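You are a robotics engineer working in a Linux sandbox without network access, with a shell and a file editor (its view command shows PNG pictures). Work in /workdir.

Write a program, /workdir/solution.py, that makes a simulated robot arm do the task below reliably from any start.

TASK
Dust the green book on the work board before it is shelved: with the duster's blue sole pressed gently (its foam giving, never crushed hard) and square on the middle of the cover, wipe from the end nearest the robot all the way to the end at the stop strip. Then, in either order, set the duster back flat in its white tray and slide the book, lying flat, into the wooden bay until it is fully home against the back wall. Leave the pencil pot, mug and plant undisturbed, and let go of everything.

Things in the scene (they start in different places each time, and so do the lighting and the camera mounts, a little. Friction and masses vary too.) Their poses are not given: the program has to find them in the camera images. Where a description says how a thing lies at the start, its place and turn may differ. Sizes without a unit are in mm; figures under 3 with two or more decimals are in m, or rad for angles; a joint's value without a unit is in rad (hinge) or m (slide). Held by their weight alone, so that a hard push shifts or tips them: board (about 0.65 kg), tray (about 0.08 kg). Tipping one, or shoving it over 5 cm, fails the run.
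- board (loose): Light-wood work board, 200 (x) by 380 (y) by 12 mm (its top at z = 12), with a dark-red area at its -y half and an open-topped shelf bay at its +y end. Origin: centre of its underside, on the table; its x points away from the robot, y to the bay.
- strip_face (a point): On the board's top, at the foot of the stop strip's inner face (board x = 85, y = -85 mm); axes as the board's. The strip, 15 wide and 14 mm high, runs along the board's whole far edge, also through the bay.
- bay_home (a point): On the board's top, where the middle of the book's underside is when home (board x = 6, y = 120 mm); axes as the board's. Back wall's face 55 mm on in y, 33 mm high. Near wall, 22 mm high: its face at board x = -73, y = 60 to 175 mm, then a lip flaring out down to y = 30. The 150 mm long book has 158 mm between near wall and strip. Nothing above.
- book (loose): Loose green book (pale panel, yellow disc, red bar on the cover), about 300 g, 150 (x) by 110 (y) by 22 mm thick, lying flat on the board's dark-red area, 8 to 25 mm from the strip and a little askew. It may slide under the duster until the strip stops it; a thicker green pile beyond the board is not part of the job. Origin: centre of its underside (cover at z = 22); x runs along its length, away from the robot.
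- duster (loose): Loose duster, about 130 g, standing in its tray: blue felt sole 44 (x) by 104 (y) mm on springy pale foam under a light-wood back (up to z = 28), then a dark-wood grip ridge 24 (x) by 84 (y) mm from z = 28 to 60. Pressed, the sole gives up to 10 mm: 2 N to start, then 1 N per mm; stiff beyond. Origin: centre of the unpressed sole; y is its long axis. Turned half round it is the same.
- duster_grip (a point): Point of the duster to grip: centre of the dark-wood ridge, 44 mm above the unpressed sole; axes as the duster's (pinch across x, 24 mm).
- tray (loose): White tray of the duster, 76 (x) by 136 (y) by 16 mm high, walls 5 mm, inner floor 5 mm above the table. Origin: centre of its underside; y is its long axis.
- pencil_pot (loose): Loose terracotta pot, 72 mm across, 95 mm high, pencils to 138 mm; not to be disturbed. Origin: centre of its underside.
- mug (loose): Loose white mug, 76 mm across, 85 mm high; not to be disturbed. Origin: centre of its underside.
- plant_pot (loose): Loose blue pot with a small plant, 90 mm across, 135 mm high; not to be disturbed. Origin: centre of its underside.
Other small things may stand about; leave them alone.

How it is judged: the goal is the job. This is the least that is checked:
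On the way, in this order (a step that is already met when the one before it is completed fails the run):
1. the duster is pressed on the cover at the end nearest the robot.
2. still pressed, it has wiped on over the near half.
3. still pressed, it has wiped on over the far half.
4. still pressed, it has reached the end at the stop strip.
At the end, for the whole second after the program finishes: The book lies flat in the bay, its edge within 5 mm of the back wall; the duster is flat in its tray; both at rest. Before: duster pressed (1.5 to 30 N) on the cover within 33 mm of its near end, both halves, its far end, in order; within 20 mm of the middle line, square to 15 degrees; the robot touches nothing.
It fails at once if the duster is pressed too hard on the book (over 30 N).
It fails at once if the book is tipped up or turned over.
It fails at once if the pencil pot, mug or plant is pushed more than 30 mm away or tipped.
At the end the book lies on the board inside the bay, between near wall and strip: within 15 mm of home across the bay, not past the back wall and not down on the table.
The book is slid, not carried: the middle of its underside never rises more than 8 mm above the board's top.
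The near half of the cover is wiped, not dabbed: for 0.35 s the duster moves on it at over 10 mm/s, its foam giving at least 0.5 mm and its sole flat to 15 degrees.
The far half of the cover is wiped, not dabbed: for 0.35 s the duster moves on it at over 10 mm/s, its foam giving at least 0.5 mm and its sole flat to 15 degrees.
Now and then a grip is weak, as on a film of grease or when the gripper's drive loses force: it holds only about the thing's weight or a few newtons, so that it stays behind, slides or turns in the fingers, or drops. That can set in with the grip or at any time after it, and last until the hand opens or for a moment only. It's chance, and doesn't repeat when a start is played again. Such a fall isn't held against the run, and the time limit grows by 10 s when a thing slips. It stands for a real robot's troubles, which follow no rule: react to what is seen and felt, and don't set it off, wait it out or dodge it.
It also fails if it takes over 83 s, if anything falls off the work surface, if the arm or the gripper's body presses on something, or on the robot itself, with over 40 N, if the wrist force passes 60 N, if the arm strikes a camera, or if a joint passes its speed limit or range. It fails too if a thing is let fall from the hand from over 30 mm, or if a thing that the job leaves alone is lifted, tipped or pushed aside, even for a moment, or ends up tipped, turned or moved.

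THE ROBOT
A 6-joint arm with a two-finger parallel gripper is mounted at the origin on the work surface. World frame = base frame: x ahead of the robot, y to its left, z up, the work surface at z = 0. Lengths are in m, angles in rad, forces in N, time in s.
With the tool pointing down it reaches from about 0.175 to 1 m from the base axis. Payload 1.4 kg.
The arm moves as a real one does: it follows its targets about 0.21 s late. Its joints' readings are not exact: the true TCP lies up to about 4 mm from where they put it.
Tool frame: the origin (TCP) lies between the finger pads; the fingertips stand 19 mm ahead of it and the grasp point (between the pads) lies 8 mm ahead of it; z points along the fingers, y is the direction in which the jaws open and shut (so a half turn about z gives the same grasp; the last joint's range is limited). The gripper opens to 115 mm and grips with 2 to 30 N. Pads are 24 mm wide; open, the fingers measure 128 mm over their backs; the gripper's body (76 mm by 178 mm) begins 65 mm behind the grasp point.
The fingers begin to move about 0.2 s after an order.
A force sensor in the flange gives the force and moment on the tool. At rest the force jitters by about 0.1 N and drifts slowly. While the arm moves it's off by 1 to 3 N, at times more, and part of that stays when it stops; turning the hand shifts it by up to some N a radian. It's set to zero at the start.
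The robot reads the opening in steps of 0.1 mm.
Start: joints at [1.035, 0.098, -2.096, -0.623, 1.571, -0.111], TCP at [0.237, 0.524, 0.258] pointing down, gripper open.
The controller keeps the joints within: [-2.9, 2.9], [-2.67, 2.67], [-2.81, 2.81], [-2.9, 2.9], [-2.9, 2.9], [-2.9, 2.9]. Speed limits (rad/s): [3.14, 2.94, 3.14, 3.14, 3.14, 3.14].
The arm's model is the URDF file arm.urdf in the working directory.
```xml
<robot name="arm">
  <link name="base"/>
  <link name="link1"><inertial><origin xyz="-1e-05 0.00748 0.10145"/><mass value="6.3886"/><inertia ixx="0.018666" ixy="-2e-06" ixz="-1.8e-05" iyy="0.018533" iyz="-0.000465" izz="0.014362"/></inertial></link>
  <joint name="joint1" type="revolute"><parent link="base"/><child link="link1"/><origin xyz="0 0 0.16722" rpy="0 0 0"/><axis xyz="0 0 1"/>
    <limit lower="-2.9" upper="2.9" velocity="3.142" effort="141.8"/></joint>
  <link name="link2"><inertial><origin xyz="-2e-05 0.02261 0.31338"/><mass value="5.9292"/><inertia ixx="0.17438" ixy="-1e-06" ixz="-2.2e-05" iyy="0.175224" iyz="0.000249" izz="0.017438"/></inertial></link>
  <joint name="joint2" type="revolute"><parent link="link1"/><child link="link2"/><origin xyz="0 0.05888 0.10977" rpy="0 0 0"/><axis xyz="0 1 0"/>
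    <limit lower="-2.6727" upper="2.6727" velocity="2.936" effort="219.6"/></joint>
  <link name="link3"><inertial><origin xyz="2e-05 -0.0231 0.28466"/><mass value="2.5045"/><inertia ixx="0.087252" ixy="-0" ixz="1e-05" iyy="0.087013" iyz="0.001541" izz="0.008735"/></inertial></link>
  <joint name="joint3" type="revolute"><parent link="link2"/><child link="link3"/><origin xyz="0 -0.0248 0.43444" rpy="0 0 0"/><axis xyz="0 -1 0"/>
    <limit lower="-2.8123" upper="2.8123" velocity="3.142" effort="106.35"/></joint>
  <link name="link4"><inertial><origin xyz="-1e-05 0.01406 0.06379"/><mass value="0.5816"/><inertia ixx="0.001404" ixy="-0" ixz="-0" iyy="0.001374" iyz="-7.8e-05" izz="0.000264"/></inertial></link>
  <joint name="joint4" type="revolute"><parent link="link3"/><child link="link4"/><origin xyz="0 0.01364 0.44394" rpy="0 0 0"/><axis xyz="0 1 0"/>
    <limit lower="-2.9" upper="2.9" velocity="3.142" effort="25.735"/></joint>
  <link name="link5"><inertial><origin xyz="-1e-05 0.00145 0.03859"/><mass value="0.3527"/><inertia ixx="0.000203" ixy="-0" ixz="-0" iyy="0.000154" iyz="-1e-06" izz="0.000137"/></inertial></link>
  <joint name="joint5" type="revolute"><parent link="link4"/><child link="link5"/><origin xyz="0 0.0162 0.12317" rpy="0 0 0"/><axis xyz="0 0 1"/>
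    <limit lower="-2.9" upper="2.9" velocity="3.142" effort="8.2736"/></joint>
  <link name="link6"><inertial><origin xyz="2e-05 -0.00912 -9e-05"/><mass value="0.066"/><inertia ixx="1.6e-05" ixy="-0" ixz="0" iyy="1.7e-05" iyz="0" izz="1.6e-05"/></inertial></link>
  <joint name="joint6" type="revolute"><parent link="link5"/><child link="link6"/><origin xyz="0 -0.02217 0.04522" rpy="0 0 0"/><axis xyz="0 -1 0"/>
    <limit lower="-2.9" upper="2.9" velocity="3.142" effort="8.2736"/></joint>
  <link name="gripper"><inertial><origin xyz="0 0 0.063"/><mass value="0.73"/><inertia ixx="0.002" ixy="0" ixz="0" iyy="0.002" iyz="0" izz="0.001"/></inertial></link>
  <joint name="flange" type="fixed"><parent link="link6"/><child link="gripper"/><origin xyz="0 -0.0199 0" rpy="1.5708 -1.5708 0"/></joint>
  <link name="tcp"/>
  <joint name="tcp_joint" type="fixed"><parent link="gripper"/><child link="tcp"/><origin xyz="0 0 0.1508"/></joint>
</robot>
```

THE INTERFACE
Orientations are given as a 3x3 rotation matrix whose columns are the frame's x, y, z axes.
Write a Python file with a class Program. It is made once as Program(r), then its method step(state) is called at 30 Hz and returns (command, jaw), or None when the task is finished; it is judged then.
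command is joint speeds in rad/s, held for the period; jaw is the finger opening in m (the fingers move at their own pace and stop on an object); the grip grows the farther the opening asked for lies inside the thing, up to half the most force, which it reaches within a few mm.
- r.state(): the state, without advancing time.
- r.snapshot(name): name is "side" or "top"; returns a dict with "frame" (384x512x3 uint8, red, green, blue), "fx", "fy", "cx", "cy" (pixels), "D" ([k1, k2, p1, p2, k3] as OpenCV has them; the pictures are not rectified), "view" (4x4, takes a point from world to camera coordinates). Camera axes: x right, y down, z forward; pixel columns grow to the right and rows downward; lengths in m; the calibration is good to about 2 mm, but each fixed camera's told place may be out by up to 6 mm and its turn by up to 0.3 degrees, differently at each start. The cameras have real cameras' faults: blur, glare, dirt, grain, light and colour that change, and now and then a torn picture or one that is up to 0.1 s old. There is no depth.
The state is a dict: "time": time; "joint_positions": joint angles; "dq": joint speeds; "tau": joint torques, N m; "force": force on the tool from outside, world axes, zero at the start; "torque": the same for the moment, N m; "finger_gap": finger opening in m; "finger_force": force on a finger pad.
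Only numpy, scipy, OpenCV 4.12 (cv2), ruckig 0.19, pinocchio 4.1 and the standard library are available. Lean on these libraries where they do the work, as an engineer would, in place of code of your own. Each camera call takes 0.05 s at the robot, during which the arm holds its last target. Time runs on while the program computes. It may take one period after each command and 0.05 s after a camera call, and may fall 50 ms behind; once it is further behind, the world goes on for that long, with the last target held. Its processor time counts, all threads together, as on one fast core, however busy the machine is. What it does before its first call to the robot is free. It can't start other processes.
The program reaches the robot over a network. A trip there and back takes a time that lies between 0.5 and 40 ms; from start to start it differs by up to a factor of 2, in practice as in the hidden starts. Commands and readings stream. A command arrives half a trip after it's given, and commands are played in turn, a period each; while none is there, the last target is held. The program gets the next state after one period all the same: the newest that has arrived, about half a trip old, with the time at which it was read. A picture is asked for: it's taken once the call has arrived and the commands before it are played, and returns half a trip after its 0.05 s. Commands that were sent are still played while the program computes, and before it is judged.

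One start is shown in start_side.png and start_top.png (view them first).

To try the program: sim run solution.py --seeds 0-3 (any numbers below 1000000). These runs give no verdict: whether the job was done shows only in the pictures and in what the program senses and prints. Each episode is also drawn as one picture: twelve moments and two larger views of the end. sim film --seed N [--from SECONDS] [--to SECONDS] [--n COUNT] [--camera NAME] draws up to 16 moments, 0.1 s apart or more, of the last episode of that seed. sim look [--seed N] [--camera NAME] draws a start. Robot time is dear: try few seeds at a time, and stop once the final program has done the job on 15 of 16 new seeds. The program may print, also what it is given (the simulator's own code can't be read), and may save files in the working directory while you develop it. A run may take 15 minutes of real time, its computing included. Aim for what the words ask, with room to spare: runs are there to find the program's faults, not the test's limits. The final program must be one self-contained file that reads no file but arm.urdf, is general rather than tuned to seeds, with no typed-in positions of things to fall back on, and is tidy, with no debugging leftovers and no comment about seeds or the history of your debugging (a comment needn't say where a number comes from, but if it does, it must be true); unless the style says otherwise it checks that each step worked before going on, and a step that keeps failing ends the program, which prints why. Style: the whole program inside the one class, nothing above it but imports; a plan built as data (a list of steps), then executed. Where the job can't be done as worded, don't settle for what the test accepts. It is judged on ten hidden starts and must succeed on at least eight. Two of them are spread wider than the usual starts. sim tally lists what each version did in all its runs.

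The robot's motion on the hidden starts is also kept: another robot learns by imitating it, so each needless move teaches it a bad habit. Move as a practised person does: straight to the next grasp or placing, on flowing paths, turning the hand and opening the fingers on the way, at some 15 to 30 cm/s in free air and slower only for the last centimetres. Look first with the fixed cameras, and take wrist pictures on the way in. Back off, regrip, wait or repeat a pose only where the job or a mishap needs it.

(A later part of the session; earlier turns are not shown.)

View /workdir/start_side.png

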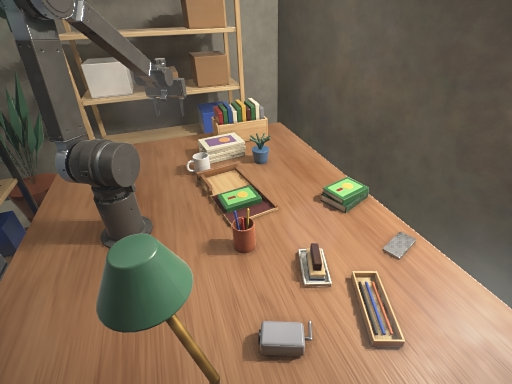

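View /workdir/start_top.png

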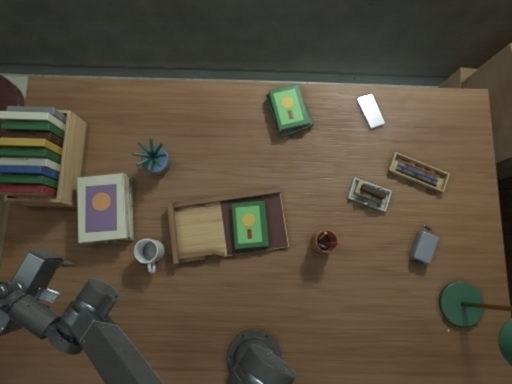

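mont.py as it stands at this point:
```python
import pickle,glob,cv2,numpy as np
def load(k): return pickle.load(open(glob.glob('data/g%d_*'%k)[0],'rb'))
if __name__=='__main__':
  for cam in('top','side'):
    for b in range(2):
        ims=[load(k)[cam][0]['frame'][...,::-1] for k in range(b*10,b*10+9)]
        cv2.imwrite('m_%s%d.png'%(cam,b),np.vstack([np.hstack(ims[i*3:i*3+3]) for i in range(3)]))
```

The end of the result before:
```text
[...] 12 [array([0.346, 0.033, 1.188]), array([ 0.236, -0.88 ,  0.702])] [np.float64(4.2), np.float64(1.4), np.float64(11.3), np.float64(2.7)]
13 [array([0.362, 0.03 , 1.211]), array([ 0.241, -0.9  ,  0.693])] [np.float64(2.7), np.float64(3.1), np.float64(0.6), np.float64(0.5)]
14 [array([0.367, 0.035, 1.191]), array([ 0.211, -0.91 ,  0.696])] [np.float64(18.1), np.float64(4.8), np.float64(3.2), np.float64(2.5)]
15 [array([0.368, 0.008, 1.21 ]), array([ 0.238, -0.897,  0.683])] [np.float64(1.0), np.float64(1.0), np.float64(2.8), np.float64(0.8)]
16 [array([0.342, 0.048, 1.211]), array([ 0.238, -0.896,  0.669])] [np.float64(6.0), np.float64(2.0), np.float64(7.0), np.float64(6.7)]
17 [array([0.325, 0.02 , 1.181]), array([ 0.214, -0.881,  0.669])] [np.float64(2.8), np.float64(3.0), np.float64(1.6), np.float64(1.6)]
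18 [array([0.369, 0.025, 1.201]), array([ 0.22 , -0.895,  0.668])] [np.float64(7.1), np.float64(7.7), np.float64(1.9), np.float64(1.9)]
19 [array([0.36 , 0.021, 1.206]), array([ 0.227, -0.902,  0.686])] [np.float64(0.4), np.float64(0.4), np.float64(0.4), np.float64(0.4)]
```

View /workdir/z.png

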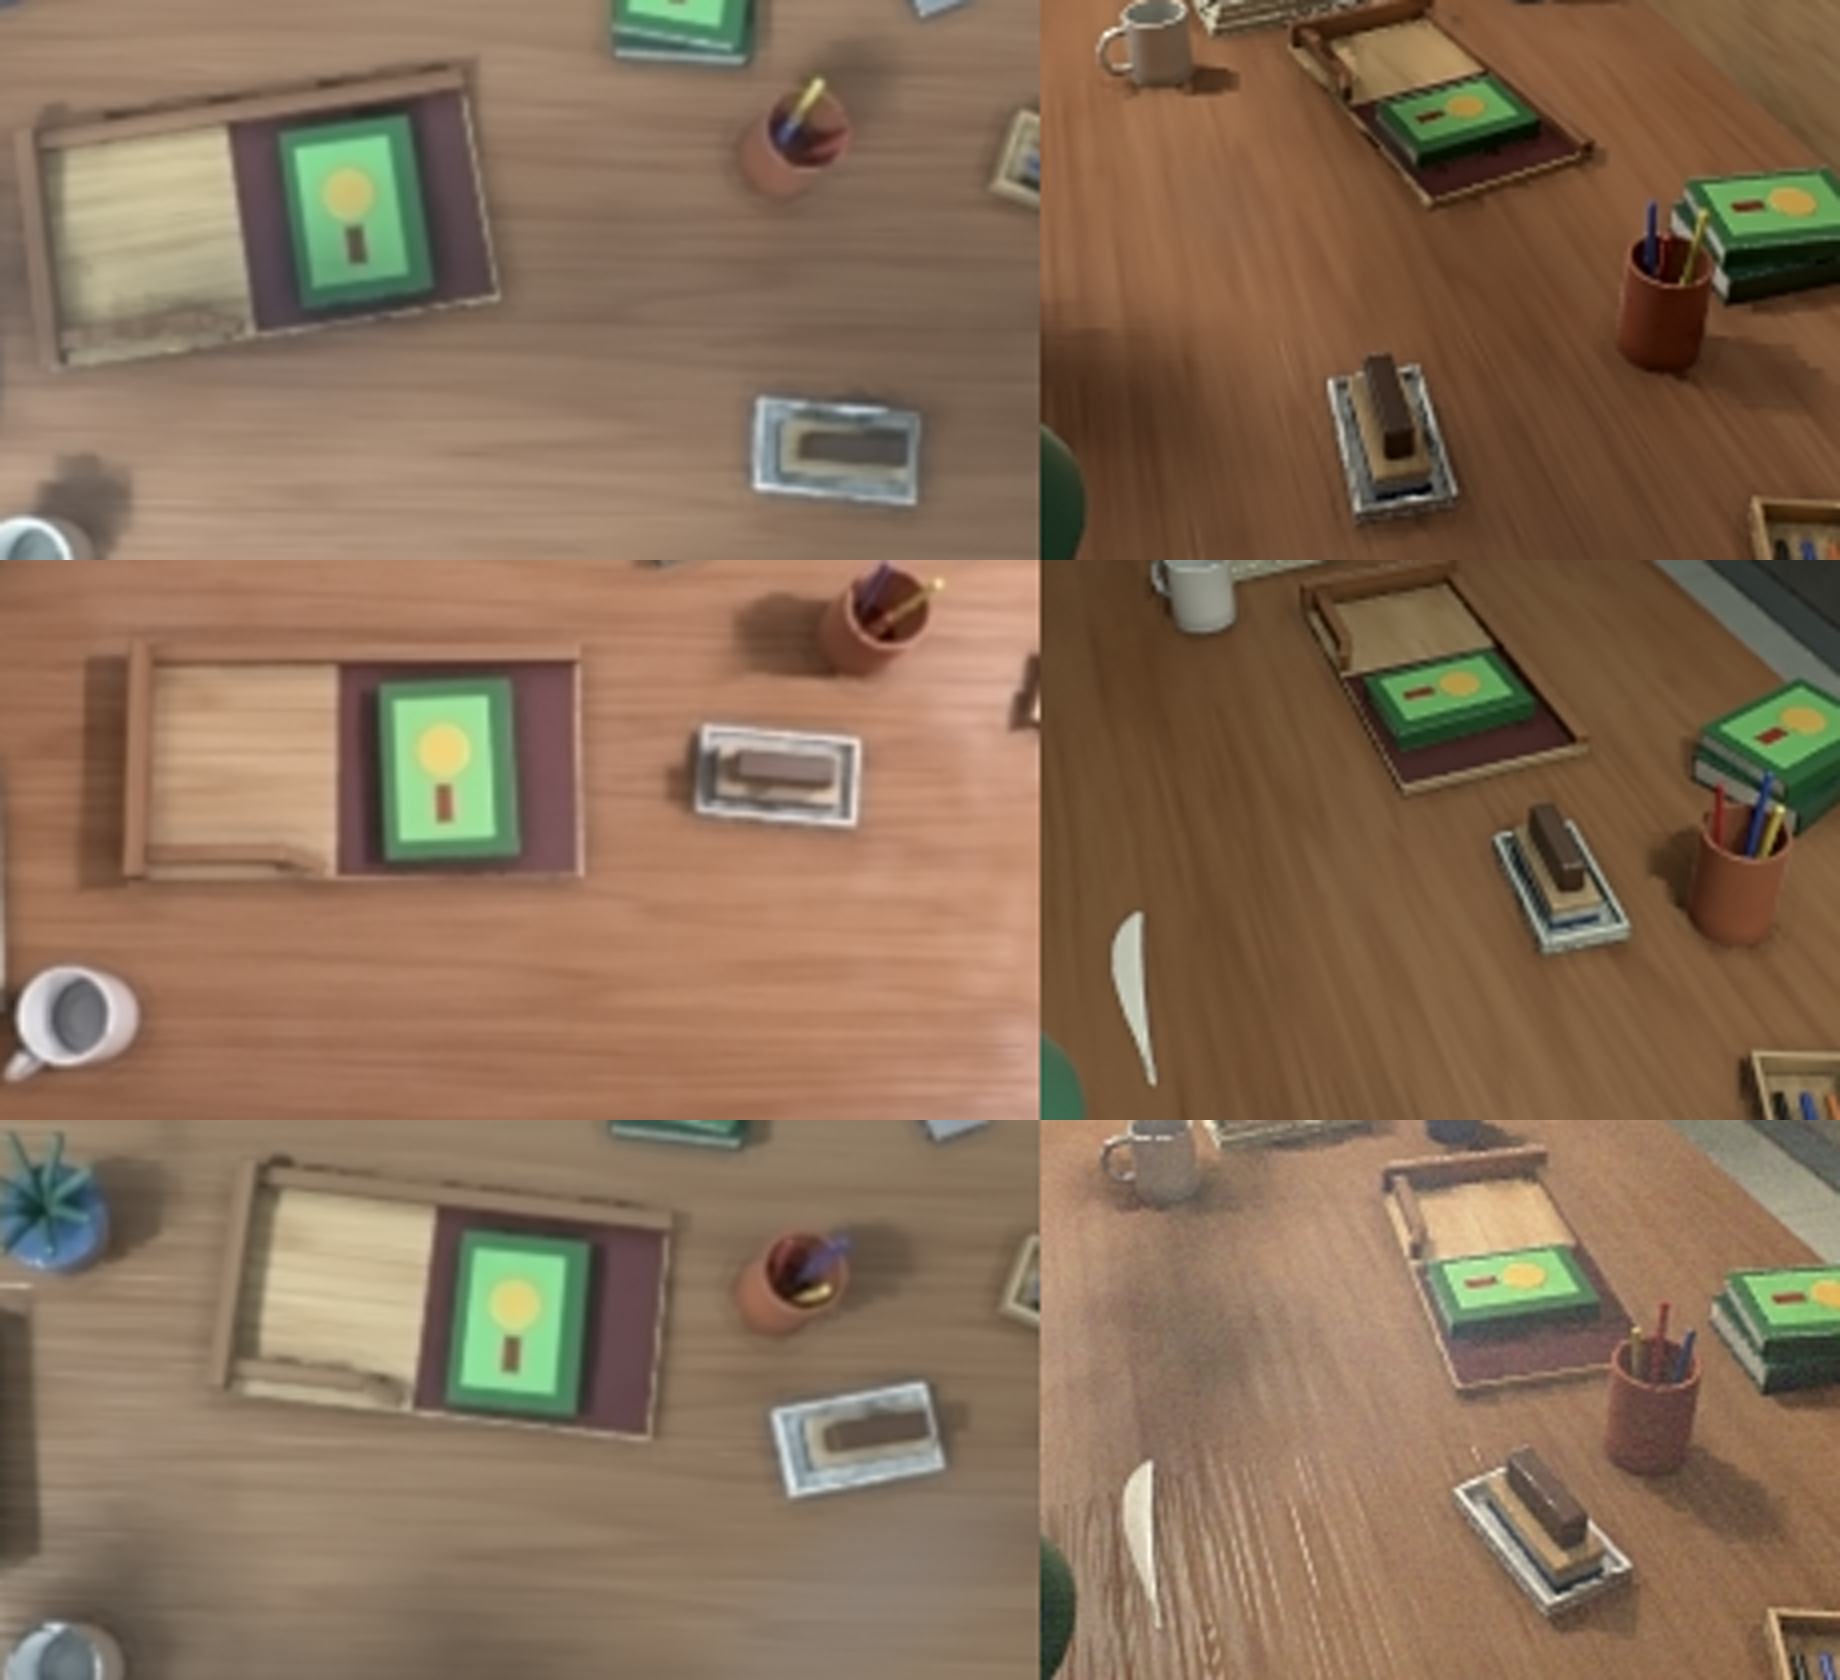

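```bash
cd /workdir; cat > vis.py <<'E'
import cv2
import numpy as np
from scipy.spatial.transform import Rotation


class Vision:
    # Things as boxes: (x0, x1, y0, y1, z0, z1 in mm, rough RGB colour).
    TABLE = (150, 112, 88)
    WALL, WOOD, MAT, WHITE = (150, 112, 85), (190, 165, 120), (88, 55, 62), (205, 205, 205)
    MODELS = {
        "board": [(-100, 100, -190, 190, 0, 12, WOOD), (-97, 85, -187, 15, 12, 12.3, MAT),
                  (85, 100, -190, 175, 12, 26, WALL), (-100, 100, 175, 190, 12, 45, WALL),
                  (-85, -73, 60, 175, 12, 34, WALL)],
        "book": [(-75, 75, -55, 55, 0, 22, (55, 115, 70)), (-62, 62, -42, 42, 22, 22.2, (125, 205, 130)),
                 (2, 42, -12, 12, 22, 22.4, (205, 190, 100)), (10, 34, -20, 20, 22, 22.4, (205, 190, 100)),
                 (-45, -13, -7, 7, 22, 22.4, (130, 70, 55))],
        "tray": [(-38, 38, -68, 68, 0, 5, (150, 150, 150)), (-38, -33, -68, 68, 5, 16, WHITE),
                 (33, 38, -68, 68, 5, 16, WHITE), (-33, 33, -68, -63, 5, 16, WHITE), (-33, 33, 63, 68, 5, 16, WHITE)],
        "duster": [(-22, 22, -52, 52, 0, 6, (40, 55, 100)), (-21, 21, -51, 51, 6, 16, (140, 135, 115)),
                   (-22, 22, -52, 52, 16, 28, (170, 148, 112)), (-12, 12, -42, 42, 28, 60, (92, 70, 62))],
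    }

    @staticmethod
    def pose(x, y, z, yaw):
        c, s = np.cos(yaw), np.sin(yaw)
        return np.array([[c, -s, 0, x], [s, c, 0, y], [0, 0, 1, z], [0, 0, 0, 1.0]])

    @staticmethod
    def apply(T, points):
        return np.asarray(points) @ T[:3, :3].T + T[:3, 3]

    @staticmethod
    def develop(shots):
        s = shots[0]
        K = np.array([[s["fx"], 0, s["cx"]], [0, s["fy"], s["cy"]], [0, 0, 1]])
        frames = [np.float32(k["frame"]) for k in shots]
        frames = [f * (120 / f[::4, ::4].mean()) for f in frames]
        a, b, c = frames
        image = np.maximum(np.minimum(a, b), np.minimum(np.maximum(a, b), c))
        if np.any(s["D"]):
            image = cv2.undistort(image, K, np.asarray(s["D"]))
        view = np.asarray(s["view"])
        return {"image": image, "P": K @ view[:3], "eye": np.linalg.inv(view)[:3, 3]}

    @staticmethod
    def project(cam, points):
        h = points @ cam["P"][:, :3].T + cam["P"][:, 3]
        return np.float32(h[..., :2] / h[..., 2:])

    def sample(self, cam, points):
        return cv2.remap(cam["image"], self.project(cam, points), None, cv2.INTER_LINEAR, borderMode=cv2.BORDER_REPLICATE)
E
cat > t1.py <<'E'
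from mont import load
from vis import *
from scipy.optimize import minimize
V=Vision()
def grid(T,x,y,z,s):
    X,Y=np.meshgrid(np.arange(x,-x-1e-9,-s),np.arange(y,-y-1e-9,-s),indexing='ij')
    return V.apply(T,np.dstack([X,Y,0*X+z]))
acc=[];acc2=[]
for k in range(20):
    cam=V.develop(load(k)['top'])
    G=grid(V.pose(.5,0.03,0,0),.2,.25,.034,.002); im=V.sample(cam,G)
    g=(im[...,1]-im[...,0]/2-im[...,2]/2>14)&(im[...,1]>im[...,0]+8)&(im[...,1]>im[...,2]+5)
    cs,_=cv2.findContours(g.astype(np.uint8),cv2.RETR_EXTERNAL,cv2.CHAIN_APPROX_NONE)
    c=max(cs,key=cv2.contourArea); (u,v),wh,a=cv2.minAreaRect(c)
    a=(a+45)%90-45
    p=np.array([.7-v*.002,.28-u*.002,-np.radians(a)])
    f=lambda p:V.sample(cam,grid(V.pose(p[0],p[1],0,p[2]),.1,.08,.034,.0005))
    X,Y=np.meshgrid(np.arange(.1,-.1-1e-9,-.0005),np.arange(.08,-.08-1e-9,-.0005),indexing='ij')
    m=(abs(X)<.075)&(abs(Y)<.055)
    def cost(d):
        I=f(p+d*[.01,.01,.1]); e=I[...,1]-I[...,0]; m2=(abs(X)<.063)&(abs(Y)<.043); return -(e[m].mean()+I[...,1][m2].mean())
    p=p+minimize(cost,np.zeros(3),method='Nelder-Mead',options=dict(initial_simplex=np.vstack([np.zeros(3),np.eye(3)*.3]),xatol=.01,fatol=.01)).x*[.01,.01,.1]
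    print(k,p.round(3),np.round(wh)); acc.append(f(p))
A=np.median(acc,0); cv2.imwrite('z.png',cv2.resize(A[...,::-1],None,fx=2,fy=2))
print(A[200:201,:160:4].round()[0].T); print(A[::4,160].round().T)
E
python3 t1.py
```

View /workdir/z.png

```text
0 [ 0.432  0.1   -0.217] [58. 78.]
1 [0.583 0.106 0.171] [77. 57.]
2 [ 0.445 -0.08  -0.268] [59. 78.]
3 [ 0.434  0.086 -0.19 ] [56. 77.]
4 [ 0.426  0.017 -0.035] [57. 78.]
5 [ 0.465 -0.003 -0.263] [57. 78.]
6 [ 0.434  0.072 -0.103] [55. 75.]
7 [ 0.531  0.043 -0.211] [57. 78.]
8 [0.433 0.149 0.083] [79. 58.]
9 [ 0.53   0.137 -0.101] [57. 78.]
10 [ 0.603  0.078 -0.137] [55. 76.]
11 [ 0.479  0.111 -0.291] [57. 77.]
12 [0.569 0.052 0.058] [76. 55.]
13 [ 0.529 -0.061  0.178] [77. 57.]
14 [0.6   0.042 0.167] [79. 57.]
15 [ 0.551 -0.007 -0.252] [57. 78.]
16 [ 0.586 -0.019 -0.07 ] [57. 78.]
17 [ 0.566 -0.012 -0.044] [55. 77.]
18 [ 0.557  0.037 -0.206] [55. 76.]
19 [ 0.586 -0.004 -0.213] [55. 76.]
[[136. 120. 110. 108. 104. 102. 100.  97.  93.  89.  82.  77.  77.  80.
   84.  87.  86.  85.  90. 104. 125. 139. 142. 142. 141. 142. 144. 147.
  151. 155. 161. 170. 179. 186. 191. 198. 201. 203. 204. 205.]
 [118. 103.  91.  84.  81.  79.  77.  75.  73.  71.  70.  72.  76.  88.
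  106. 119. 125. 130. 143. 162. 184. 203. 208. 210. 209. 209. 208. 207.
  206. 202. 199. 200. 201. 203. 203. 202. 201. 200. 199. 199.]
 [115.  99.  83.  82.  78.  77.  76.  75.  73.  70.  69.  66.  67.  74.
   81.  87.  91.  90.  99. 112. 132. 145. 145. 144. 141. 139. 137. 135.
  132. 130. 129. 129. 129. 132. 130. 130. 128. 127. 126. 126.]]
[[151. 147. 141. 128. 114.  92.  79.  76.  69.  66.  65.  63.  71.  80.
   84.  85.  82.  80.  82.  94. 115. 129. 138. 139. 139. 139. 140. 142.
  146. 150. 157. 167. 180. 190. 198. 204. 209. 212. 215. 216. 218. 218.
  218. 217. 217. 217. 216. 215. 212. 209. 205. 200. 193. 184. 176. 168.
  159. 137. 123. 114. 115. 117. 121. 124. 125. 124. 123. 122. 121. 117.
  111. 111. 123. 135. 148. 150. 147. 144. 140. 128. 110.  91.  81.  81.
   84.  86.  85.  77.  69.  63.  64.  70.  77.  85.  94. 102. 116. 122.
  125. 131. 131.]
 [126. 122. 114. 108.  93.  68.  66.  59.  61.  62.  63.  71.  86. 106.
  118. 124. 126. 130. 136. 149. 171. 191. 202. 208. 208. 208. 207. 207.
  205. 203. 201. 201. 203. 204. 203. 202. 200. 199. 198. 197. 197. 195.
  194. 193. 194. 195. 196. 196. 197. 198. 199. 200. 200. 196. 192. 186.
  171. 146. 129. 112. 107. 105. 101. 100. 100.  99.  99. 101. 103. 105.
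  110. 120. 137. 158. 177. 191. 196. 198. 195. 184. 167. 147. 133. 128.
  125. 123. 116. 104.  84.  70.  63.  63.  62.  66.  73.  83.  93. 101.
  100. 104. 108.]
 [106. 104.  97.  87.  76.  64.  58.  52.  51.  49.  49.  56.  67.  81.
   88.  94.  92.  90.  94. 103. 124. 136. 145. 148. 148. 146. 143. 141.
  138. 135. 132. 130. 130. 131. 131. 128. 126. 124. 122. 120. 119. 119.
  118. 118. 118. 119. 119. 121. 122. 124. 126. 129. 131. 131. 131. 129.
  121.  99.  84.  75.  71.  72.  72.  73.  73.  73.  74.  74.  73.  72.
   73.  77.  92. 110. 128. 139. 141. 142. 141. 133. 119. 100.  90.  89.
   91.  93.  91.  83.  67.  56.  52.  53.  54.  58.  65.  72.  81.  86.
   87.  85.  89.]]
[ WARN:0@6.181] global loadsave.cpp:1063 imwrite_ Unsupported depth image for selected encoder is fallbacked to CV_8U.
```

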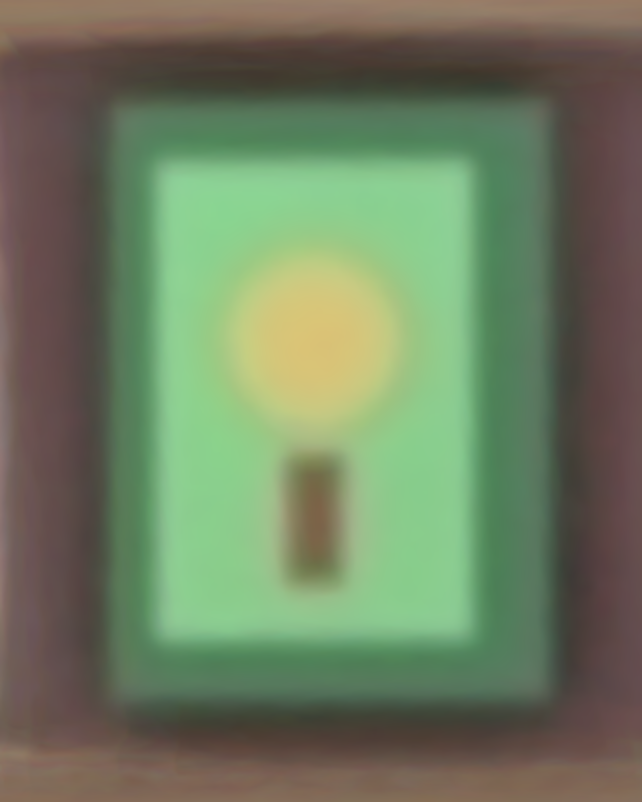

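```bash
cd /workdir; cat > vis.py <<'E'
import cv2
import numpy as np
from scipy.spatial.transform import Rotation


class Vision:
    # Things as boxes: (x0, x1, y0, y1, z0, z1 in mm, rough RGB colour).
    TABLE, WALL, WOOD, MAT, WHITE = (150, 112, 88), (150, 112, 85), (190, 165, 120), (88, 60, 64), (205, 205, 205)
    MODELS = {
        "board": [(-100, 100, -190, 190, 0, 12, WOOD), (-97, 85, -187, 15, 12, 12.3, MAT),
                  (85, 100, -190, 175, 12, 26, WALL), (-100, 100, 175, 187, 12, 45, WALL),
                  (-85, -73, 60, 175, 12, 34, WALL)],
        "book": [(-75, 75, -55, 55, 0, 22, (80, 128, 88)), (-60, 60, -36, 44, 22, 22.2, (140, 208, 143)),
                 (-6, 36, -8, 16, 22.2, 22.4, (215, 197, 120)), (3, 27, -17, 25, 22.2, 22.4, (215, 197, 120)),
                 (-46, -13, -3, 11, 22.2, 22.4, (125, 90, 70))],
        "tray": [(-38, 38, -68, 68, 0, 5, (140, 140, 140)), (-38, -33, -68, 68, 5, 16, WHITE),
                 (33, 38, -68, 68, 5, 16, WHITE), (-33, 33, -68, -63, 5, 16, WHITE), (-33, 33, 63, 68, 5, 16, WHITE)],
        "duster": [(-22, 22, -52, 52, 0, 6, (50, 65, 110)), (-21, 21, -51, 51, 6, 16, (140, 135, 115)),
                   (-22, 22, -52, 52, 16, 28, (170, 148, 112)), (-12, 12, -42, 42, 28, 60, (92, 70, 62))],
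    }
    FACES = np.array([(0, 1, 3, 2), (4, 5, 7, 6), (0, 1, 5, 4), (2, 3, 7, 6), (0, 2, 6, 4), (1, 3, 7, 5)])

    def __init__(self):
        self.corners = {name: np.array([[(x, y, z) for x in b[0:2] for y in b[2:4] for z in b[4:6]] for b in boxes]) / 1000
                        for name, boxes in self.MODELS.items()}

    @staticmethod
    def pose(x, y, z, yaw=0.0):
        c, s = np.cos(yaw), np.sin(yaw)
        return np.array([[c, -s, 0, x], [s, c, 0, y], [0, 0, 1, z], [0, 0, 0, 1.0]])

    @staticmethod
    def apply(T, points):
        return np.asarray(points) @ T[:3, :3].T + T[:3, 3]

    @staticmethod
    def yaw(T):
        return np.arctan2(T[1, 0], T[0, 0])

    @staticmethod
    def nudge(T, d):
        """T moved by d = (shift, turn about its own origin), both in world axes."""
        out = T.copy()
        out[:3, :3] = cv2.Rodrigues(np.asarray(d[3:], float))[0] @ T[:3, :3]
        out[:3, 3] += d[:3]
        return out

    @staticmethod
    def develop(shots):
        s = shots[0]
        K = np.array([[s["fx"], 0, s["cx"]], [0, s["fy"], s["cy"]], [0, 0, 1]])
        a, b, c = (np.float32(k["frame"]) * np.float32(120 / k["frame"][::4, ::4].mean()) for k in shots)
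        image = np.maximum(np.minimum(a, b), np.minimum(np.maximum(a, b), c))
        if np.any(s["D"]):
            image = cv2.undistort(image, K, np.asarray(s["D"]))
        view = np.asarray(s["view"])
        return {"image": image, "P": K @ view[:3], "eye": np.linalg.inv(view)[:3, 3]}

    @staticmethod
    def project(cam, points):
        h = np.asarray(points) @ cam["P"][:, :3].T + cam["P"][:, 3]
        return h[..., :2] / h[..., 2:]

    @staticmethod
    def unproject(cam, pixel, z):
        ray = np.linalg.solve(cam["P"][:, :3], [*pixel, 1.0])
        return cam["eye"] + ray * (z - cam["eye"][2]) / ray[2]

    def window(self, cam, points, margin):
        """The pixel box (left, top, right, bottom) round some points."""
        uv = self.project(cam, points).reshape(-1, 2)
        size = np.array(cam["image"].shape[1::-1])
        low = np.clip(np.floor(uv.min(0)) - margin, 0, size - 8)
        return np.r_[low, np.clip(np.ceil(uv.max(0)) + margin + 1, low + 8, size)].astype(int)

    def outline(self, scene, names):
        return np.concatenate([self.apply(scene[n], self.corners[n]) for n in names])

    def draw(self, cam, scene, box, fine):
        """Which face each sub-pixel shows (0 for none). The cameras look down, so higher boxes cover lower ones."""
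        corners = self.outline(scene, scene)
        faces = corners[:, self.FACES]
        middles = faces.mean(2)
        facing = ((middles - corners.mean(1, keepdims=True)) * (cam["eye"] - middles)).sum(2) > 0
        polygons = np.int32(((self.project(cam, faces) - box[:2] + 0.5) * fine - 0.5) * 16 + 0.5)
        labels = np.zeros(((box[3] - box[1]) * fine, (box[2] - box[0]) * fine), np.uint8)
        for i in np.argsort(corners[..., 2].max(1), kind="stable"):
            for j in np.flatnonzero(facing[i]):
                cv2.fillConvexPoly(labels, polygons[i, j], int(1 + 6 * i + j), cv2.LINE_8, 4)
        return labels

    def palette(self, scene, backdrop):
        colours = [np.multiply(b[6], 0.75 + 0.25 * max(side * scene[n][2, axis], 0))
                   for n in scene for b in self.MODELS[n] for axis in range(3) for side in (-1, 1)]
        table = np.zeros((256, 3), np.float32)
        table[:len(colours) + 1] = [backdrop] + colours
        return table

    @staticmethod
    def paint(labels, palette, fine):
        picture = cv2.LUT(cv2.merge([labels] * 3), np.uint8(np.clip(palette / 1.5 + 0.5, 0, 255))[None])
        picture = cv2.resize(picture, None, fx=1 / fine, fy=1 / fine, interpolation=cv2.INTER_AREA)
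        return cv2.GaussianBlur(np.float32(picture) * 1.5, (0, 0), 0.65)

    @staticmethod
    def detail(picture, blur=0.0):
        """The picture without its slow shading."""
        sharp = cv2.GaussianBlur(picture, (0, 0), blur) if blur else picture
        return sharp - cv2.blur(picture, (13, 13))

    def search(self, cam, group, centre, reach, yaws, backdrop):
        """Slide a drawing of a group of things over the picture; the best (score, scene) for each turn."""
        found = []
        for yaw in yaws:
            scene = {n: self.pose(*centre, 0, yaw) @ T for n, T in group.items()}
            points = self.outline(scene, scene)
            box = self.window(cam, points, 3)
            template = self.paint(self.draw(cam, scene, box, 2), self.palette(scene, backdrop), 2)
            area = self.window(cam, [points + (a, b, 0) for a in (-reach, reach) for b in (-reach, reach)], 3)
            scores = cv2.matchTemplate(cam["image"][area[1]:area[3], area[0]:area[2]], template, cv2.TM_CCOEFF_NORMED)
            _, score, _, at = cv2.minMaxLoc(scores)
            anchor = np.r_[centre, points[..., 2].mean()]
            shift = self.unproject(cam, self.project(cam, anchor) + area[:2] + at - box[:2], anchor[2]) - anchor
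            found.append((score, {n: self.pose(*shift) @ T for n, T in scene.items()}))
        return found

    def likeness(self, cam, scene, names, box=None, blur=0.0):
        """Correlation between the picture and a drawing of the scene, round the named things."""
        if box is None:
            box = self.window(cam, self.outline(scene, names), 3)
        drawn = self.detail(self.paint(self.draw(cam, scene, box, 2), self.palette(scene, self.TABLE), 2), blur)
        seen = self.detail(cam["image"][box[1]:box[3], box[0]:box[2]], blur)
        return float(np.vdot(drawn, seen) / (np.linalg.norm(drawn) * np.linalg.norm(seen) + 1e-9))

    def fit(self, cams, scene, names, axes=(0, 1, 5), blurs=(1.5, 1.0, 0, 0)):
        """Gauss-Newton on the poses of the named things, so that the drawing matches the pictures."""
        scene, fine = dict(scene), 3
        probes = [(n, np.eye(6)[a] * (0.0015 if a < 3 else 0.025)) for n in names for a in axes]
        boxes = [self.window(cam, self.outline(scene, names), 5) for cam in cams]
        palettes = [self.palette(scene, self.TABLE) for _ in cams]
        for turn, blur in enumerate(blurs):
            rows, errors = [], []
            for cam, box, palette in zip(cams, boxes, palettes):
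                seen = cam["image"][box[1]:box[3], box[0]:box[2]]
                labels = self.draw(cam, scene, box, fine)
                coarse = labels[1::fine, 1::fine].ravel()
                if turn == 0:
                    palette *= np.median(seen.reshape(-1, 3) / palette[coarse], 0)
                miss = (seen - self.paint(labels, palette, fine)).reshape(-1, 3)
                count = np.bincount(coarse, minlength=256) + 6
                palette += np.transpose([np.bincount(coarse, miss[:, c], 256) / count for c in range(3)])
                drawn = self.paint(labels, palette, fine)
                error = self.detail(seen - drawn, blur)
                size = np.linalg.norm(error, axis=2, keepdims=True)
                weight = 1 / np.sqrt(1 + (size / (3 * np.median(size) + 3)) ** 2)
                slopes = []
                for n, d in probes:
                    plus, minus = (self.paint(self.draw(cam, {**scene, n: self.nudge(scene[n], e)}, box, fine), palette, fine)
                                   for e in (d, -d))
                    slopes.append((self.detail(plus - minus, blur) * weight / 2).ravel())
                rows.append(np.array(slopes))
                errors.append((error * weight).ravel())
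            J, error = np.hstack(rows), np.concatenate(errors)
            steps = np.linalg.solve(J @ J.T + 50 * np.eye(len(J)), J @ error)
            for (n, d), k in zip(probes, np.clip(1.3 * steps, -4, 4)):
                scene[n] = self.nudge(scene[n], k * d)
        return scene

    def find_board(self, cams):
        top, yaws = cams[0], np.radians(np.arange(-42, 43, 7))
        books = []
        for centre in ((x, y) for x in (0.38, 0.66) for y in (-0.14, 0.14)):
            books.append(max(self.search(top, {"book": self.pose(0, 0, 0.012)}, centre, 0.16, yaws, self.MAT), key=lambda f: f[0]))
        options = []
        for score, scene in sorted(books, key=lambda f: -f[0]):
            book = scene["book"]
            if any(np.linalg.norm(book[:2, 3] - s["book"][:2, 3]) < 0.05 for _, s in options) or len(options) == 2:
                continue
            book = self.fit([top], scene, ["book"], blurs=(1.0, 0))["book"]
            scenes = [{"board": book @ self.pose(0.006, y, -0.012, turn), "book": book}
                      for y in np.arange(0.035, 0.14, 0.01) for turn in (-0.07, 0, 0.07)]
            box = self.window(top, self.outline(scenes[16], ["board"]), 5)
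            options.append(max(((self.likeness(top, s, None, box, 1.5), s) for s in scenes), key=lambda f: f[0]))
        print([round(o[0],2) for o in options],end=' ')
        return max(options, key=lambda f: f[0])[1]

    def find_tray(self, cams):
        group = {"tray": np.eye(4), "duster": self.pose(0, 0, 0.005)}
        found = []
        for centre in ((x, y) for x in (0.37, 0.65) for y in (-0.5, -0.22)):
            found += self.search(cams[0], group, centre, 0.15, np.radians(np.arange(-90, 90, 10)), self.TABLE)
        found = sorted(found, key=lambda f: -f[0])[:12]
        o=[(sum(self.likeness(c, s, s, blur=1.0) for c in cams),sc,s) for sc,s in found]
        b=max(o,key=lambda f:f[0])
        print('tray %.2f %.2f'%b[:2],'next %.2f %.2f'%max([f[:2] for f in o if np.linalg.norm(f[2]['tray'][:2,3]-b[2]['tray'][:2,3])>.04]+[(0,0)]),end=' ')
        return b[2]
E
cat > t2.py <<'E'
from mont import load
from vis import *
import time,pickle,sys
cv2.setNumThreads(1)
V=Vision();res={}
for k in range(20):
    d=load(k);t=time.process_time()
    cams=[V.develop(d[c]) for c in('top','side')]
    print(k,end=' ')
    b=V.find_board(cams);t1=time.process_time();tr=V.find_tray(cams);t2=time.process_time()
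    b=V.fit(cams[:1],b,b);tr=V.fit(cams[:1],tr,tr)
    top={**b,**tr};side={**V.fit(cams[1:],b,b,blurs=(2,2,1.5,1,0,0)),**V.fit(cams[1:],tr,tr,blurs=(2,2,1.5,1,0,0))}
    print('t %.2f %.2f %.2f'%(t1-t,t2-t1,time.process_time()-t2))
    f=lambda T:np.r_[T[:2,3]*1000,np.degrees(V.yaw(T))]
    print('   diff',*[(f(side[n])-f(top[n])).round(1) for n in top])
    print('   board',f(top['board']).round(),'tray',f(top['tray']).round(),'rel',*[f(np.linalg.inv(s[a])@s[b]).round(1) for a,b in(('board','book'),('tray','duster')) for s in(top,side)])
    print('   like',[round(V.likeness(c,s,[n]),2) for c,s in zip(cams,(top,side)) for n in s])
    res[k]=(top,side)
pickle.dump(res,open('res.pkl','wb'))
E
OMP_NUM_THREADS=1 python3 t2.py
```

```text
0 [0.59, 0.5] tray 1.35 0.62 next 0.48 0.43 t 0.25 0.24 0.13
   diff [-9.8  6.2 -3.8] [ 1.4 17.8  0.2] [-4.3 -5.4 -0.1] [-2.  -3.5  0.6]
   board [822. -85.  16.] tray [ 590. -301.  -26.] rel [ -2.9 -44.4  -2.7] [ 13.5 -35.4   1.3] [ 0.1 -1.1 -2.9] [ 1.3  1.6 -2.3]
   like [0.55, 0.76, 0.76, 0.75, 0.41, 0.56, 0.69, 0.68]
1 [0.63, 0.5] tray 1.19 0.66 next 0.82 0.57 t 0.25 0.24 0.12
   diff [  4.  -12.3   0.9] [  3.3 -13.5   0.3] [ 2.2 -5.5 -0.2] [ -0.  -13.9  -3.5]
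   board [578. 183.  10.] tray [ 389. -302.   -4.] rel [ -9.9 -78.9  -0.6] [-12.1 -79.8  -1.1] [0.6 1.5 3.5] [-1.  -7.   0.2]
   like [0.64, 0.87, 0.8, 0.68, 0.65, 0.76, 0.62, 0.61]
2 [0.53, 0.2] tray 1.36 0.73 next 0.60 0.47 t 0.25 0.25 0.12
   diff [ 3.5  1.7 -1. ] [ 4.1  3.1 -0.4] [ 1.3 -4.8 -0.4] [ 3.6  7.5 -2. ]
   board [460. -44. -11.] tray [ 645. -206.   -5.] rel [ -7.2 -40.8  -4.3] [ -6.2 -39.4  -3.7] [ 1.4 -3.  -0.5] [ 2.7  9.5 -2. ]
   like [0.67, 0.88, 0.85, 0.8, 0.17, 0.2, 0.57, 0.6]
3 [0.61, 0.05] tray 1.60 0.79 next 0.67 0.39 t 0.26 0.25 0.11
   diff [-2.1  4.6  0.7] [-2.3  4.7  1. ] [-2.2 -4.5  0.3] [ 1.5  4.1 -1.7]
   board [459. 168.  -7.] tray [ 529. -222.  -11.] rel [-13.8 -87.6  -3.2] [-15.1 -87.4  -2.9] [ 0.6 -1.1  1. ] [ 2.6  8.  -1. ]
   like [0.61, 0.87, 0.82, 0.79, 0.44, 0.53, 0.62, 0.67]
4 [0.57, 0.16] tray 0.82 0.50 next 0.61 0.40 t 0.24 0.24 0.11
   diff [ 6.2 -3.  -1. ] [ 2.4 -0.5 -0.5] [-0.3 -4.2  3.1] [ 4.8  7.8 -1.9]
   board [434. 102.   2.] tray [ 546. -215.   12.] rel [-10.9 -86.5  -3.8] [-13.1 -84.1  -3.2] [-1.1  0.8 -4.8] [ 7.  11.1 -9.8]
   like [0.55, 0.82, 0.7, 0.71, 0.52, 0.72, 0.19, 0.33]
5 [0.69, 0.64] tray 0.82 0.53 next 0.55 0.46 t 0.24 0.25 0.12
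   diff [-2.6 -7.4  0.9] [-0.4 -7.7  0. ] [-4.7  6.   3.1] [ 0.4 -0.9 -3.6]
   board [494.  56. -14.] tray [ 259. -378.   -1.] rel [-12.7 -65.   -0.8] [-11.6 -64.6  -1.7] [ 3.6  4.5 -1.1] [ 8.7 -2.8 -7.8]
   like [0.66, 0.85, 0.47, 0.38, 0.65, 0.86, 0.11, 0.07]
6 [0.56, 0.24] tray 1.08 0.63 next 0.55 0.34 t 0.25 0.25 0.12
   diff [-4.8  9.3  1.2] [2.6 7.9 0.1] [ 2.7  0.7 -0.5] [ 2.4  6.3 -0. ]
   board [446. 140.  -6.] tray [ 567. -317.   25.] rel [ -3.8 -70.9   0.6] [  2.2 -71.4  -0.5] [-0.7  2.7 -0.3] [1.3 7.9 0.2]
   like [0.61, 0.81, 0.78, 0.78, 0.67, 0.81, 0.57, 0.61]
7 [0.61] tray 1.02 0.62 next 0.42 0.46 t 0.21 0.25 0.12
   diff [-11.6  -0.2   0.5] [-12.4  -4.9  -0.5] [-6.  -9.5 -0.3] [-6. -2. -2.]
   board [551.  93.  -9.] tray [ 508. -259.    6.] rel [-11.4 -53.5  -3.1] [-12.1 -58.2  -4.1] [-0.8  1.  -0.8] [-0.2  8.6 -2.6]
   like [0.53, 0.7, 0.75, 0.64, 0.59, 0.76, 0.59, 0.65]
8 [0.67, 0.51] tray 1.36 0.56 next 0.44 0.38 t 0.24 0.23 0.11
   diff [-3.1 -9.7  1.7] [-0.3 -6.4  0.1] [-1.1 -3.2 -0.9] [ 1.7 -0.5  0.4]
   board [435. 202.   4.] tray [ 496. -205.    7.] rel [ -5.7 -54.9   0.8] [ -4.3 -51.8  -0.8] [0.6 0.8 1.9] [3.7 3.2 3.2]
   like [0.62, 0.82, 0.69, 0.69, 0.51, 0.79, 0.77, 0.8]
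9 [0.56, 0.24] tray 1.38 0.68 next 0.51 0.36 t 0.25 0.25 0.11
   diff [-2.3  5.   0.1] [-3.5  4.6  0.4] [-5.4 -3.3 -0.2] [ 0.8  6.4 -1.1]
   board [535. 167.  -9.] tray [ 392. -354.   -0.] rel [ -0.5 -32.5   2.6] [ -1.7 -33.1   2.9] [-0.6 -0.  -1.5] [ 5.5  9.7 -2.4]
   like [0.41, 0.7, 0.83, 0.69, 0.45, 0.65, 0.44, 0.52]
10 [0.55, 0.38] tray 1.22 0.53 next 0.27 0.34 t 0.25 0.25 0.11
   diff [ 6.8  8.4 -1. ] [ 4.8  8.8 -0.1] [-0.8 -2.5  1.5] [ 0.7  3.3 -0.8]
   board [626. 164. -10.] tray [ 495. -188.   16.] rel [ -8.8 -90.1   1.8] [ -9.3 -90.2   2.7] [ 4.1 -3.   0.3] [ 7.2  2.  -1.9]
   like [0.61, 0.84, 0.71, 0.72, 0.7, 0.83, 0.32, 0.35]
11 [0.42, 0.52] tray 0.83 0.48 next 0.15 0.36 t 0.24 0.23 0.11
   diff [ 9.9  8.2 -1.2] [7.1 6.7 0.2] [7.6 2.2 0.6] [11.1  7.   1.8]
   board [502. 163. -13.] tray [ 360. -359.  -20.] rel [-10.5 -57.5  -3.3] [-11.6 -59.8  -1.9] [-1.3  0.8  1.5] [0.5 6.5 2.7]
   like [0.63, 0.84, 0.61, 0.63, 0.75, 0.86, 0.77, 0.72]
12 [0.67, 0.17] tray 1.37 0.49 next 0.50 0.40 t 0.24 0.25 0.11
   diff [-3.4 -1.6  0.1] [-3.4 -2.2  0.4] [-1.6  2.4  0.1] [-1.1  2.4  0. ]
   board [577. 128.   1.] tray [ 570. -232.   -4.] rel [ -9.6 -78.4   2. ] [ -9.7 -79.1   2.3] [-1.9  2.5  0.3] [-1.3  2.5  0.3]
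   like [0.74, 0.9, 0.72, 0.6, 0.74, 0.87, 0.67, 0.68]
13 [0.62, 0.06] tray 1.26 0.73 next 0.39 0.34 t 0.25 0.24 0.13
   diff [-6.7 -8.5 -0.3] [-6.8 -6.9 -0.2] [ 0.6 -9.5 -0. ] [-3.8 -4.3  1.3]
   board [523.  33.  11.] tray [ 347. -318.   12.] rel [-11.6 -96.2  -0.6] [-11.  -94.6  -0.5] [-2.1 -2.4 -0.9] [-5.2  3.6  0.4]
   like [0.63, 0.87, 0.85, 0.83, 0.53, 0.64, 0.37, 0.4]
14 [0.6, 0.12] tray 1.35 0.51 next 0.79 0.41 t 0.24 0.25 0.12
   diff [ 2.2 -7.5 -3.1] [ -3.6 -10.5  -0.1] [ 1.5 -0.6  0.7] [-3.1 -3.3 -2.7]
   board [595. 103.  12.] tray [ 542. -230.  -21.] rel [ -8.3 -62.4  -2.6] [-11.1 -64.8   0.4] [3.4 3.9 1.4] [ 0.  -0.2 -2.1]
   like [0.52, 0.76, 0.6, 0.59, 0.52, 0.66, 0.67, 0.58]
15 [0.62] tray 1.58 0.70 next 0.92 0.36 t 0.22 0.24 0.12
   diff [-1.8 -4.7 -0.4] [-1.  -4.3  0.1] [-0.9 -1.5 -0.2] [-0.8  1.3 -0.4]
   board [568.  49. -13.] tray [ 456. -291.   28.] rel [ -3.7 -60.3  -1.2] [ -2.6 -59.7  -0.7] [-3.  -0.7  0.1] [-1.6  1.7 -0. ]
   like [0.57, 0.85, 0.75, 0.76, 0.63, 0.82, 0.76, 0.76]
16 [0.59, 0.02] tray 1.21 0.74 next 0.61 0.46 t 0.24 0.24 0.12
   diff [10.1  1.1  1.7] [ 6.8 -4.  -0.8] [ 5.9 -9.3  0.7] [ 6.3 -6.  -1.9]
   board [600.  32.  -7.] tray [ 496. -318.   12.] rel [ -7.1 -54.    3.3] [-11.5 -59.1   0.8] [ 1.3 -1.9 -1. ] [ 2.4  1.2 -3.6]
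   like [0.53, 0.76, 0.86, 0.82, 0.6, 0.75, 0.62, 0.63]
17 [0.69] tray 1.30 0.66 next 0.48 0.38 t 0.22 0.25 0.11
   diff [10.6  0.1 -1.4] [7.  1.1 0.4] [ 6.1 -0.6 -0.4] [ 4.7  0.7 -1.2]
   board [581.  89.  -3.] tray [ 475. -315.  -14.] rel [  -8.3 -103.5    0.6] [  -9.3 -103.     2.5] [-1.9 -1.5  3.5] [-3.5 -0.7  2.7]
   like [0.64, 0.88, 0.73, 0.7, 0.81, 0.9, 0.75, 0.74]
18 [0.69, 0.6] tray 1.29 0.53 next 0.68 0.46 t 0.24 0.25 0.11
   diff [-0.3  5.3 -0.6] [0.4 5.5 0.2] [-0.9  3.   0.2] [-3.7  0.3 -0.3]
   board [583. 130. -12.] tray [ 386. -257.   -9.] rel [ -7.  -97.7  -0.1] [ -5.2 -97.4   0.7] [ 6.6  6.3 -2.8] [ 4.3  3.3 -3.3]
   like [0.67, 0.86, 0.68, 0.61, 0.71, 0.88, 0.75, 0.75]
19 [0.66, 0.08] tray 1.46 0.59 next 0.86 0.37 t 0.26 0.25 0.12
   diff [-0.5 -2.5 -0.4] [-1.6 -3.2  1. ] [-0.9  0.4  0.3] [-2.2 -2.  -0.8]
   board [617. 102. -12.] tray [ 548. -285.  -17.] rel [  -8.  -112.2   -0.4] [  -8.1 -113.2    1.1] [ 0.4  1.9 -2.7] [-0.2 -0.8 -3.8]
   like [0.66, 0.88, 0.7, 0.75, 0.83, 0.9, 0.63, 0.56]
```

```bash
cd /workdir; cat > t3.py <<'E'
from mont import load
from vis import *
import pickle
V=Vision();res=pickle.load(open('res.pkl','rb'))
def crop(cam,s,names,k,sz):
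    c=V.project(cam,V.outline(s,names).mean((0,1))).astype(int); box=np.r_[c-sz,c+sz]
    a=cam['image'][box[1]:box[3],box[0]:box[2]]; b=V.paint(V.draw(cam,s,box,3),V.palette(s,V.TABLE),3)
    return cv2.resize(np.hstack([a,b]),None,fx=k,fy=k,interpolation=cv2.INTER_CUBIC)
rows=[]
for k in (1,3,9,13,5):
    d=load(k);cams=[V.develop(d[c]) for c in('top','side')]
    rows.append(np.hstack([crop(c,s,['tray','duster'],6,np.array([30,26])) for c,s in zip(cams,res[k])]))
cv2.imwrite('z.png',np.uint8(np.clip(np.vstack(rows)[...,::-1],0,255)))
acc=[];acc2=[]
for k in range(1,20):
    cam=V.develop(load(k)['top'])
    X,Y=np.meshgrid(np.arange(.125,-.125,-.0005),np.arange(.225,-.225,-.0005),indexing='ij')
    for A,z in((acc,.012),(acc2,.034)):
      A.append(cv2.remap(cam['image'],np.float32(V.project(cam,V.apply(res[k][0]['board'],np.dstack([X,Y,0*X+z])))),None,1))
cv2.imwrite('z2.png',np.uint8(np.clip(np.vstack([np.mean(acc,0),np.mean(acc2,0)])[...,::-1]*1.2,0,255)))
E
python3 t3.py
```

View /workdir/z.png

View /workdir/z2.png

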